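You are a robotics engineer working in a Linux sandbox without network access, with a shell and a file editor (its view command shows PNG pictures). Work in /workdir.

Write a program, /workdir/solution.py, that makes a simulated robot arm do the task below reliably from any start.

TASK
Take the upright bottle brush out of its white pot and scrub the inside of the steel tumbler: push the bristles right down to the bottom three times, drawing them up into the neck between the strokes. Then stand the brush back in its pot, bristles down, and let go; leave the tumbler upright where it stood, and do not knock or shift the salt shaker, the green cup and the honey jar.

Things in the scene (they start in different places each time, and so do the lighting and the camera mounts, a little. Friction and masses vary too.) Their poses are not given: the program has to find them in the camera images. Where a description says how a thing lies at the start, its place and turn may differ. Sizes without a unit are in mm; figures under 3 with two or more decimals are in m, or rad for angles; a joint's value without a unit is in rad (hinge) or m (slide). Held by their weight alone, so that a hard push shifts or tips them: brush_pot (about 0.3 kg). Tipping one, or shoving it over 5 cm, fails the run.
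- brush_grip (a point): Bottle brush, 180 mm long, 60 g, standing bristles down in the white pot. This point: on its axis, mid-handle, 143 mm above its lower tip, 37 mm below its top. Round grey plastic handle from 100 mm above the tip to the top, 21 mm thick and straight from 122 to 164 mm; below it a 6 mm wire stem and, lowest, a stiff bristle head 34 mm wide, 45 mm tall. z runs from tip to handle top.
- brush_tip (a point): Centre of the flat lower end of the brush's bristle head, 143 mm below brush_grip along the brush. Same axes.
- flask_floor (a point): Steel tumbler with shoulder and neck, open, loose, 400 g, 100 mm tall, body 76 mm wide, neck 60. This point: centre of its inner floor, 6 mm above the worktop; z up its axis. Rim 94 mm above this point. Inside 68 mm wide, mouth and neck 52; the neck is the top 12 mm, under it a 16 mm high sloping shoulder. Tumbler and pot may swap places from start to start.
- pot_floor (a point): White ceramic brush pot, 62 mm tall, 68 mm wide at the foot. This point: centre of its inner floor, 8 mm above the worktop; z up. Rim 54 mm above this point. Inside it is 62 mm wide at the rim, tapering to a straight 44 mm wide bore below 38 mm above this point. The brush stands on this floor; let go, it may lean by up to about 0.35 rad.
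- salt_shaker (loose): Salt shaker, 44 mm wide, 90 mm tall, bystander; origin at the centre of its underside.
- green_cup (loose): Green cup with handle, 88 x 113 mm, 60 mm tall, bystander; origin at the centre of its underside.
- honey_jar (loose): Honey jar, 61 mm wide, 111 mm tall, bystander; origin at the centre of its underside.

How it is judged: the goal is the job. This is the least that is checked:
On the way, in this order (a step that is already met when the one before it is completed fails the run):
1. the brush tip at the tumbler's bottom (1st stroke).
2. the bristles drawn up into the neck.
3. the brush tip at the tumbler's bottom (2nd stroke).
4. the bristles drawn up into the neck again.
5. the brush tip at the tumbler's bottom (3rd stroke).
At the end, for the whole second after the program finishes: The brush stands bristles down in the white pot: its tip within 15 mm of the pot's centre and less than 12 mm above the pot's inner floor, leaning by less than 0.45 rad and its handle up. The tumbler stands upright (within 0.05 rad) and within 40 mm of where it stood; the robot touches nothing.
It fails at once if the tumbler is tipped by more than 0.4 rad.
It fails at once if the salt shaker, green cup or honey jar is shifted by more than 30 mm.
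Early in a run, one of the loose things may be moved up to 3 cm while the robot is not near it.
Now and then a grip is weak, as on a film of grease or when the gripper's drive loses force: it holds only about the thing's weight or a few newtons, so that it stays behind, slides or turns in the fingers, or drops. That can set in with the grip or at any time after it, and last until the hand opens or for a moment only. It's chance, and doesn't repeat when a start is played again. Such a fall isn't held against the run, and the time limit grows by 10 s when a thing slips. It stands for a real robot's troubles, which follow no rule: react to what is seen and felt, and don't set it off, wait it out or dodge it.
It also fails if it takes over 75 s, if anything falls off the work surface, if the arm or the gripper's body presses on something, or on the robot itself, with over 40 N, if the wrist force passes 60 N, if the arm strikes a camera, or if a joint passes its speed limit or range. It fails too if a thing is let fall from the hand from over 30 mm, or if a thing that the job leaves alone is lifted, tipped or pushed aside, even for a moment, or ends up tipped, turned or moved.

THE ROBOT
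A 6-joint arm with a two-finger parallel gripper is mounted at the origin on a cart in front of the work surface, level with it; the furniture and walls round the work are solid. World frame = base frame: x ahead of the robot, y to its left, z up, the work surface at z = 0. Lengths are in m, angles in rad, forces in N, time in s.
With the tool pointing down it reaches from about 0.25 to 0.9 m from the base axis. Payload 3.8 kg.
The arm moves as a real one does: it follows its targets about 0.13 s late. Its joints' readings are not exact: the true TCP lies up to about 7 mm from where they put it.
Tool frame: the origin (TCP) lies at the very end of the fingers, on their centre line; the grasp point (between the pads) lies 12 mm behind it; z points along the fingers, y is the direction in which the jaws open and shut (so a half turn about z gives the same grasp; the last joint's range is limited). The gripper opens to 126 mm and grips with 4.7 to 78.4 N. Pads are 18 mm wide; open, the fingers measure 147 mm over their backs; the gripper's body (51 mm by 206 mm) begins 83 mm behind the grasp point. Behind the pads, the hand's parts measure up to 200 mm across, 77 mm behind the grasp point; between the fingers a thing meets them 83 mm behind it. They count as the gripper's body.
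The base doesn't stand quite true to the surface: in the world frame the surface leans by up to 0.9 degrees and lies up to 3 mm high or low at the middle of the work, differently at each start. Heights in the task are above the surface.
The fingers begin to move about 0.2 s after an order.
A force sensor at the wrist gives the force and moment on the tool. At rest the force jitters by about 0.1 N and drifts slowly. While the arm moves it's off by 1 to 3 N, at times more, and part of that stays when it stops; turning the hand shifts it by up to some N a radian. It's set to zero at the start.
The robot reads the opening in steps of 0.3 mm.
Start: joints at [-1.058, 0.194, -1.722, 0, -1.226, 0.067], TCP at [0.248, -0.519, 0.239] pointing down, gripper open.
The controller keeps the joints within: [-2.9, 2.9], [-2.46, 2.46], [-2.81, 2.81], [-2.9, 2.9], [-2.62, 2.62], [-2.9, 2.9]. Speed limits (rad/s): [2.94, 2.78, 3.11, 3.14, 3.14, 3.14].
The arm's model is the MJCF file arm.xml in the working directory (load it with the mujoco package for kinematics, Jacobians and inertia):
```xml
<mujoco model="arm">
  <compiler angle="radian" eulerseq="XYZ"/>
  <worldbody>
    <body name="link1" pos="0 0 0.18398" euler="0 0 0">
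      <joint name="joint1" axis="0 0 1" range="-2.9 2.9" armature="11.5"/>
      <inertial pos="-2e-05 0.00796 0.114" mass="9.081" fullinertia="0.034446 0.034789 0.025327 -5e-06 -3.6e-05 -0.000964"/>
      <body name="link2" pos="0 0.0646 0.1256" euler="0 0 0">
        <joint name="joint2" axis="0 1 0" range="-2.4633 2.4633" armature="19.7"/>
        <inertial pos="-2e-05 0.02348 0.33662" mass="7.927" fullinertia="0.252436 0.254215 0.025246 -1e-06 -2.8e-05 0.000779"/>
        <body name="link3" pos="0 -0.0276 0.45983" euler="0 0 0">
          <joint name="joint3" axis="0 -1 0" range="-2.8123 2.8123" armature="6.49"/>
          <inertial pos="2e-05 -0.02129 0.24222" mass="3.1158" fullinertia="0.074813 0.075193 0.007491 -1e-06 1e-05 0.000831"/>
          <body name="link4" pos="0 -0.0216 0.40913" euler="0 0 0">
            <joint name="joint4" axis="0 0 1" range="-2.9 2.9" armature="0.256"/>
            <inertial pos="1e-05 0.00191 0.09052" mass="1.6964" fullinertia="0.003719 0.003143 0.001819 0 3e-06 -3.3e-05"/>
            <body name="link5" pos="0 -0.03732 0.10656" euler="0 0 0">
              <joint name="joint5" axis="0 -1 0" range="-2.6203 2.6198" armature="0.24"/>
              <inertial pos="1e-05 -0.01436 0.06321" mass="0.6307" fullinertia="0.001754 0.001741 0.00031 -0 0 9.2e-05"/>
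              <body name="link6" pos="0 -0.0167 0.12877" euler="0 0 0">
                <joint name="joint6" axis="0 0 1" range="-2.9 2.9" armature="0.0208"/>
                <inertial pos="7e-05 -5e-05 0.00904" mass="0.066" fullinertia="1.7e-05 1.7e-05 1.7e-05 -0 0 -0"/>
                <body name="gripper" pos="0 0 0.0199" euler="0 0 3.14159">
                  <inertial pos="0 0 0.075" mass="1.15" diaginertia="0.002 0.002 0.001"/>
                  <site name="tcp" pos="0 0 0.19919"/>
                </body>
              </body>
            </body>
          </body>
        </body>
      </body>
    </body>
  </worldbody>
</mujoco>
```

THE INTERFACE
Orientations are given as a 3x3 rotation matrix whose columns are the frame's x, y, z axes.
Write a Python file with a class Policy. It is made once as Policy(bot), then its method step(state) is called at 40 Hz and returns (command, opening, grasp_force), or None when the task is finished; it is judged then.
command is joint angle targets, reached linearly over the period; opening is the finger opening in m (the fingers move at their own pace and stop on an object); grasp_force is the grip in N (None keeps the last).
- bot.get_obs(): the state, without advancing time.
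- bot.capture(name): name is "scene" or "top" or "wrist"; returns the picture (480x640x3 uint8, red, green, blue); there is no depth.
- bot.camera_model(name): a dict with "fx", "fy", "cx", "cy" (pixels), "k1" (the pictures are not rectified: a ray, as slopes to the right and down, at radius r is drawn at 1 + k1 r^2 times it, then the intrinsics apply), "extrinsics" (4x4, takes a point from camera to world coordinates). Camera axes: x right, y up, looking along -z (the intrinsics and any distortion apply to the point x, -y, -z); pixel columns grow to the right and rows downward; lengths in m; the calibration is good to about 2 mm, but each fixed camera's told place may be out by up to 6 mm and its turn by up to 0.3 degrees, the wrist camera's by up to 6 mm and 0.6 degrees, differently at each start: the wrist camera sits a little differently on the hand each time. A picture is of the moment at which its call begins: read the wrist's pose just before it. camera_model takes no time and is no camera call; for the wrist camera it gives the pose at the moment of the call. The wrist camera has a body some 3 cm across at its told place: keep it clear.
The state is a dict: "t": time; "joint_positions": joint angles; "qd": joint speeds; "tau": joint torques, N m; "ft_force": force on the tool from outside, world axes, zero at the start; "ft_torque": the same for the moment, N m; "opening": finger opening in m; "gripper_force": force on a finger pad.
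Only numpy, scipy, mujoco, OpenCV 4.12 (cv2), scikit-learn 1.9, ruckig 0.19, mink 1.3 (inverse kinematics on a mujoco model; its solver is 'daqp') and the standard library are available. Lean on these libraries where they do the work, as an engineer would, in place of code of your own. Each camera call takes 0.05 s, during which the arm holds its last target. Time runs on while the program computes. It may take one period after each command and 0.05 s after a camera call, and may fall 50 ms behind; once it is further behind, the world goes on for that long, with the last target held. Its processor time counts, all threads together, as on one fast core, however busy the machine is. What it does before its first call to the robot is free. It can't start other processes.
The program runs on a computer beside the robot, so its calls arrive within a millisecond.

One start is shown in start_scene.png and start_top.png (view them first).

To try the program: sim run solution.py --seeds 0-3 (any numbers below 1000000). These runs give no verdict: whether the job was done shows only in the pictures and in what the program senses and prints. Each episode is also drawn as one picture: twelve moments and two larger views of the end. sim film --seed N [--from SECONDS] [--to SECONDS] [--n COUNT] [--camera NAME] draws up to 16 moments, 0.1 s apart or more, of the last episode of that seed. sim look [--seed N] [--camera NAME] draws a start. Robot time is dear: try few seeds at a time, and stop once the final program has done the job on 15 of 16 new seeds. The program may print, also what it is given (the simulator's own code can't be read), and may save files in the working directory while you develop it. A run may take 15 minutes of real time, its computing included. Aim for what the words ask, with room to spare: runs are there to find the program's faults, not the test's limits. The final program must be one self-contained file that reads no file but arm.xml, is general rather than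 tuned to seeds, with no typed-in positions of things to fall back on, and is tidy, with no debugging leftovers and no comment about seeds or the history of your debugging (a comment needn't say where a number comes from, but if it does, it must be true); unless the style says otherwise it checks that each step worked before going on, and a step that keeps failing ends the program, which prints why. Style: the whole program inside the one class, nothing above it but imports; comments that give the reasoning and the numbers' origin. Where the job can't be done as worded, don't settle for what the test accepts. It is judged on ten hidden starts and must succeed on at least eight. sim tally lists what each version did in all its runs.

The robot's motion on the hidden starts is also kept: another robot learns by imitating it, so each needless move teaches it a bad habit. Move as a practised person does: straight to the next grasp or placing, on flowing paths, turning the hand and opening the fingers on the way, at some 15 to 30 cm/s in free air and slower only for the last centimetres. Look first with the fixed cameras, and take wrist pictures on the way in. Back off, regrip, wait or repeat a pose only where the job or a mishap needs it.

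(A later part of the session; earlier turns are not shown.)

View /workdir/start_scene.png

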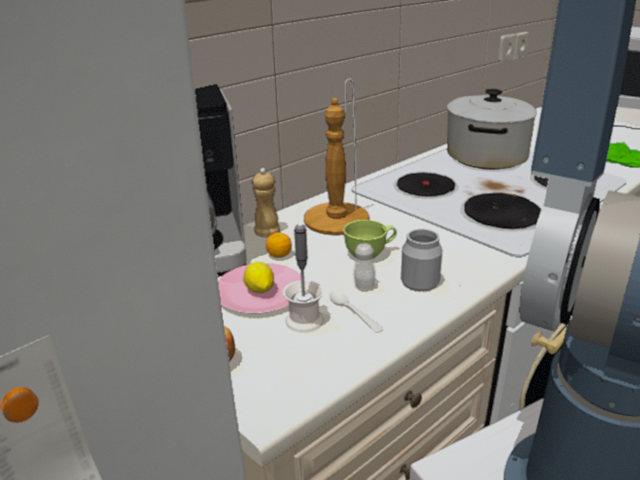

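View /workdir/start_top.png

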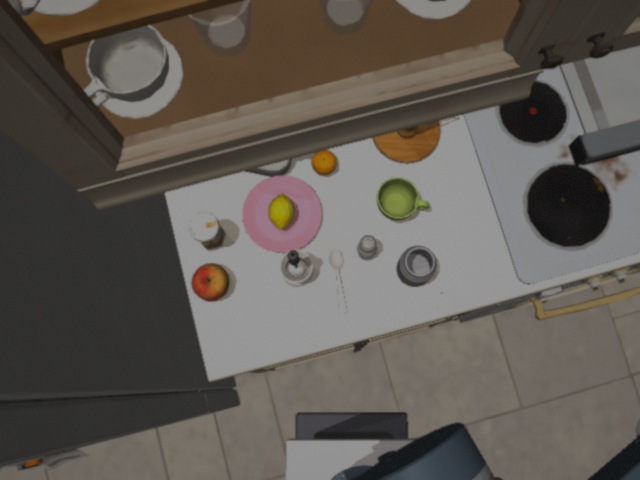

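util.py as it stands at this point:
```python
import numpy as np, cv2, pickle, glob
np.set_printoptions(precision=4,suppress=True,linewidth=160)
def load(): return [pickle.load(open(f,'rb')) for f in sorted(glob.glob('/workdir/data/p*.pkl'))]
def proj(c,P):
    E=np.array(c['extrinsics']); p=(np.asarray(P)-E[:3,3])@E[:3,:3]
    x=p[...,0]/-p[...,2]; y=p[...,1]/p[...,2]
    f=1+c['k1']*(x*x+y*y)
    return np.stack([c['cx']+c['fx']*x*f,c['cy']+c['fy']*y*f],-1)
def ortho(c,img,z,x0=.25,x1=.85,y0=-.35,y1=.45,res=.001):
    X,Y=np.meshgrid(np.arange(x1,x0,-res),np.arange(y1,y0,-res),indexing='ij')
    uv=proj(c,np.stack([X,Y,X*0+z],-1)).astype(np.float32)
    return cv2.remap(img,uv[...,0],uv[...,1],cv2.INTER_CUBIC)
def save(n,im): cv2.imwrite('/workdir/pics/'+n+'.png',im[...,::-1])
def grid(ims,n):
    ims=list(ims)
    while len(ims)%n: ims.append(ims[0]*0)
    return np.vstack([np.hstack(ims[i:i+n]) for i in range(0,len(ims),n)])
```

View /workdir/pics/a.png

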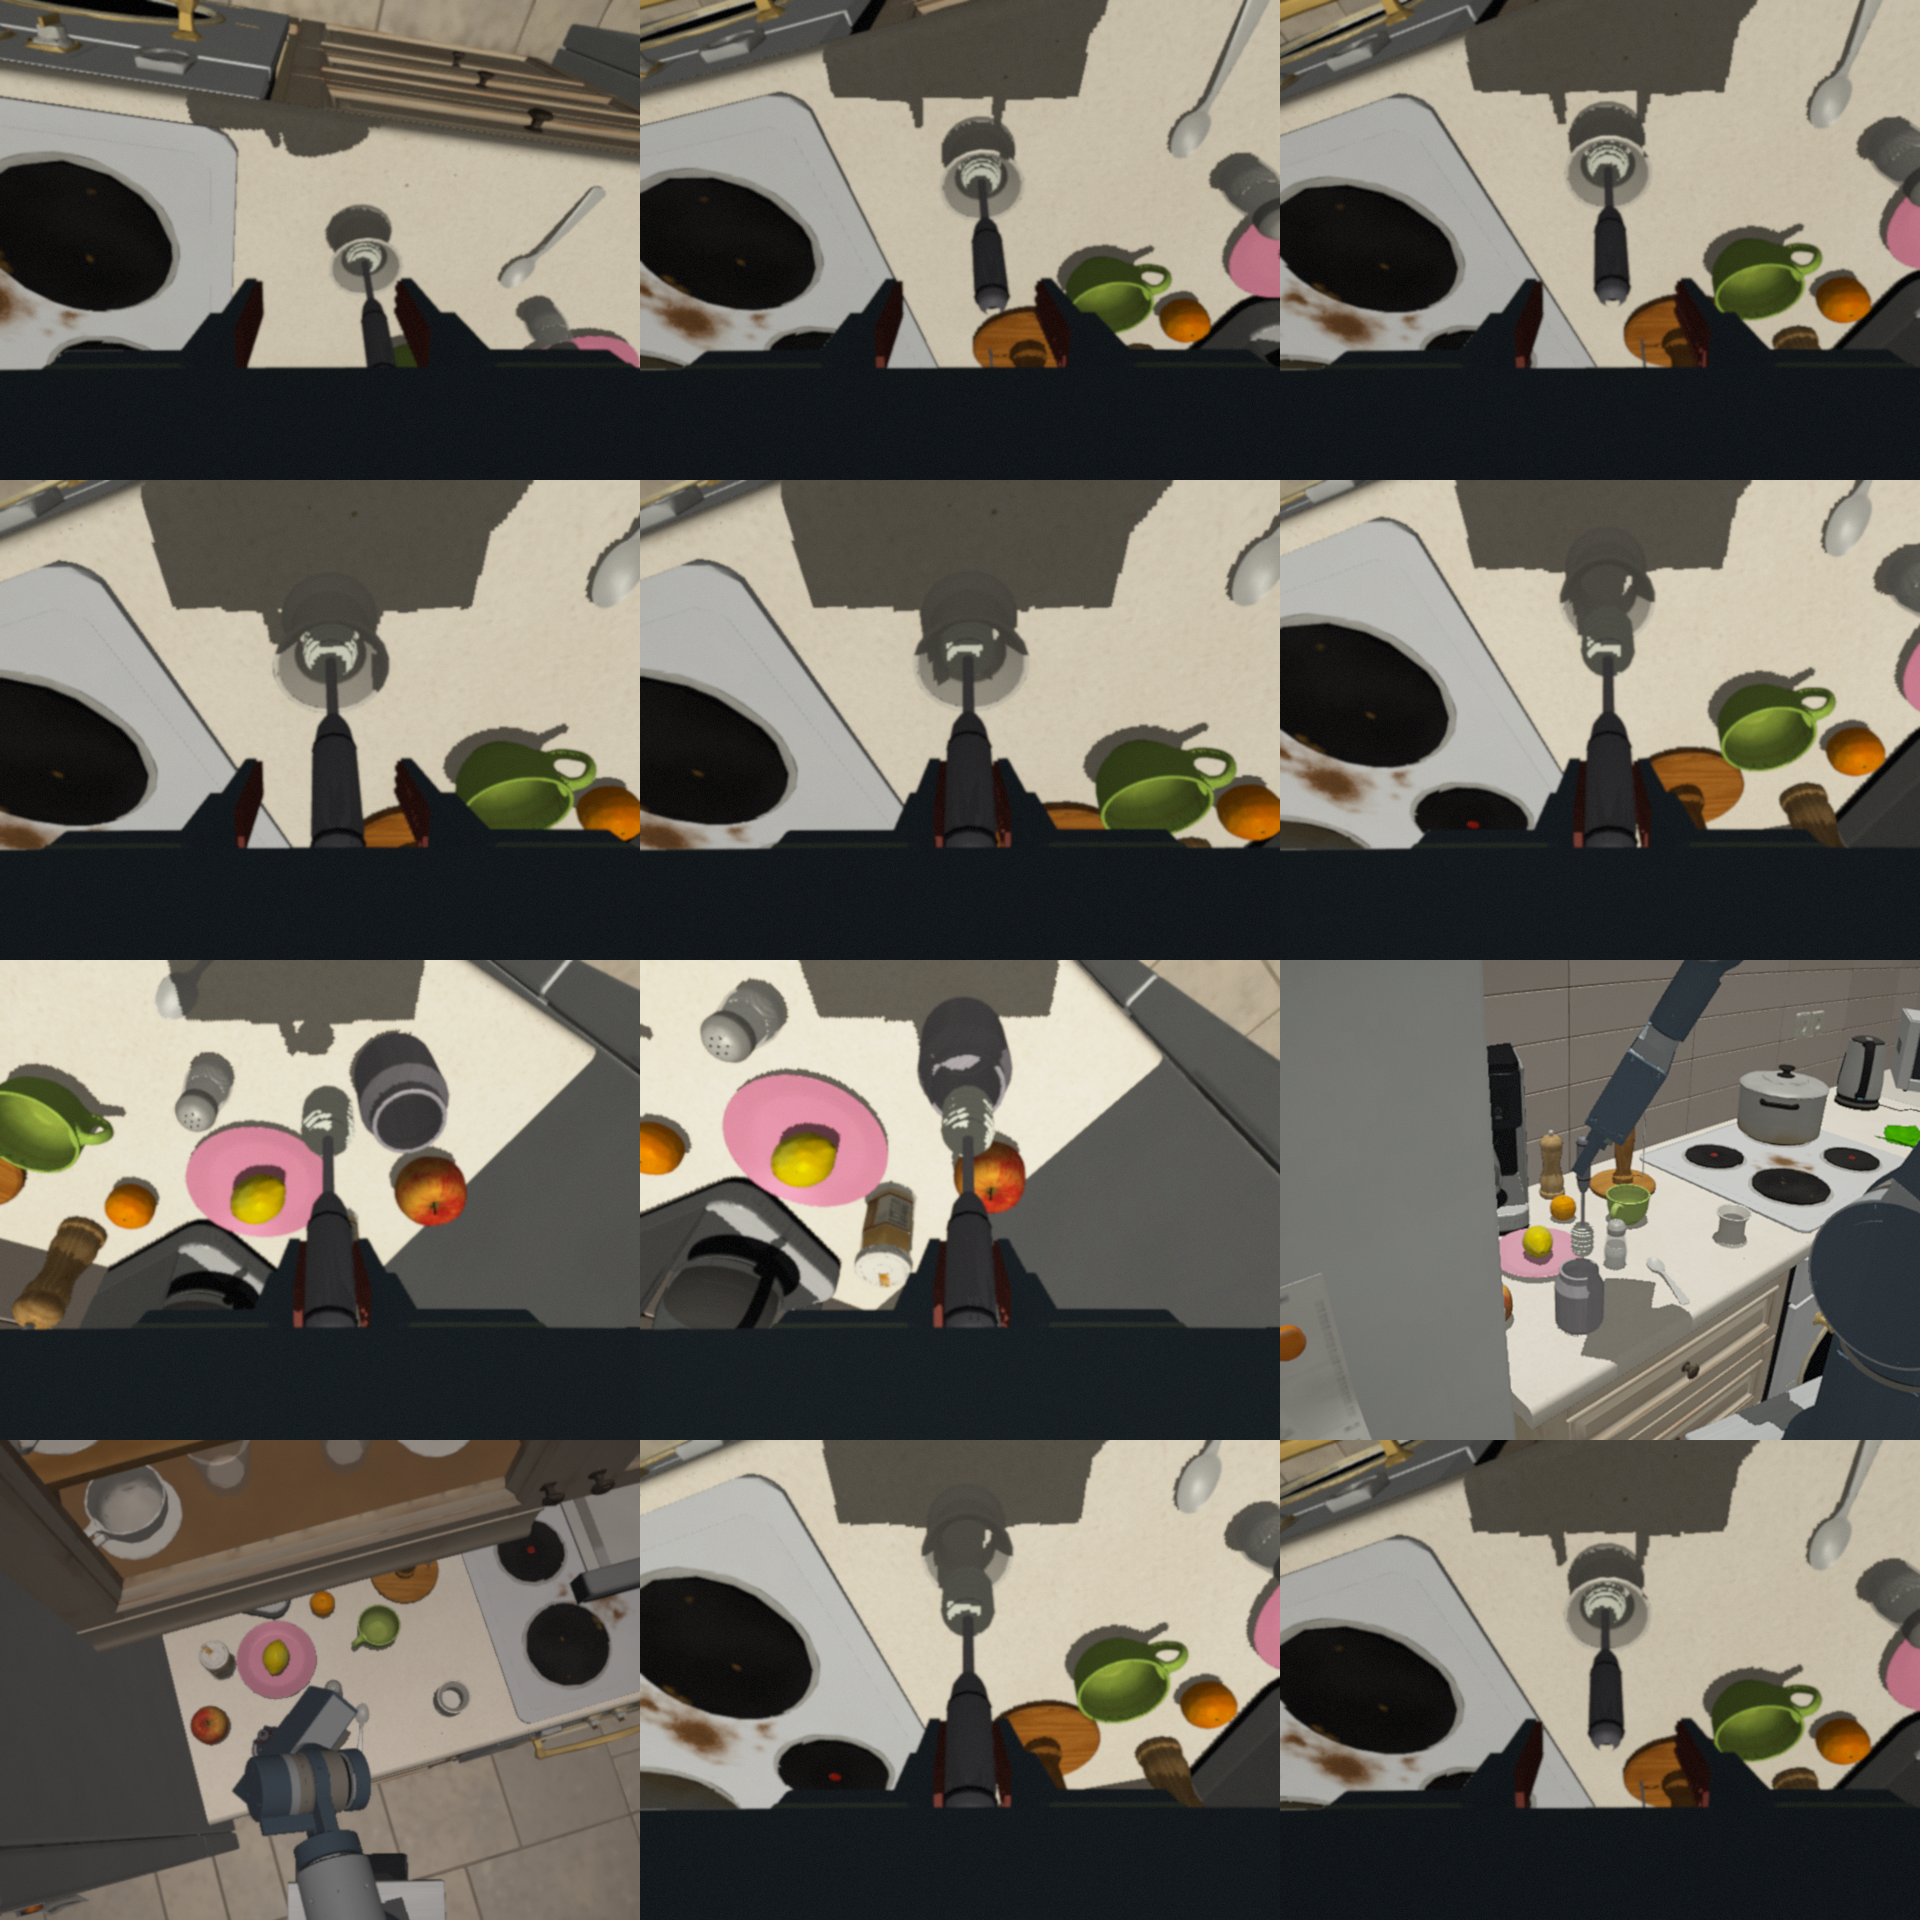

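```bash
cd /workdir; python -c "
from util import *
o,l=pickle.load(open('data/m.pkl','rb'));O={x[0]:x for x in o}
g=lambda a:(255*(a/255.)**.6).astype(np.uint8)
z=lambda a,f:cv2.resize(g(a),None,fx=f,fy=f,interpolation=cv2.INTER_CUBIC)
save('a',np.hstack([z(O['t1'][3][100:380,270:460],4),z(O['a3'][3][80:360,270:390],4),z(O['ts'][3][160:300,270:340],8)]))
D=load()
save('b',grid([np.hstack([z(d['wrist'][1][270:390,90:210],4),z(d['wrist'][1][270:390,450:570],4)]) for d in D[:6]],2))
"
```

View /workdir/pics/a.png

View /workdir/pics/b.png

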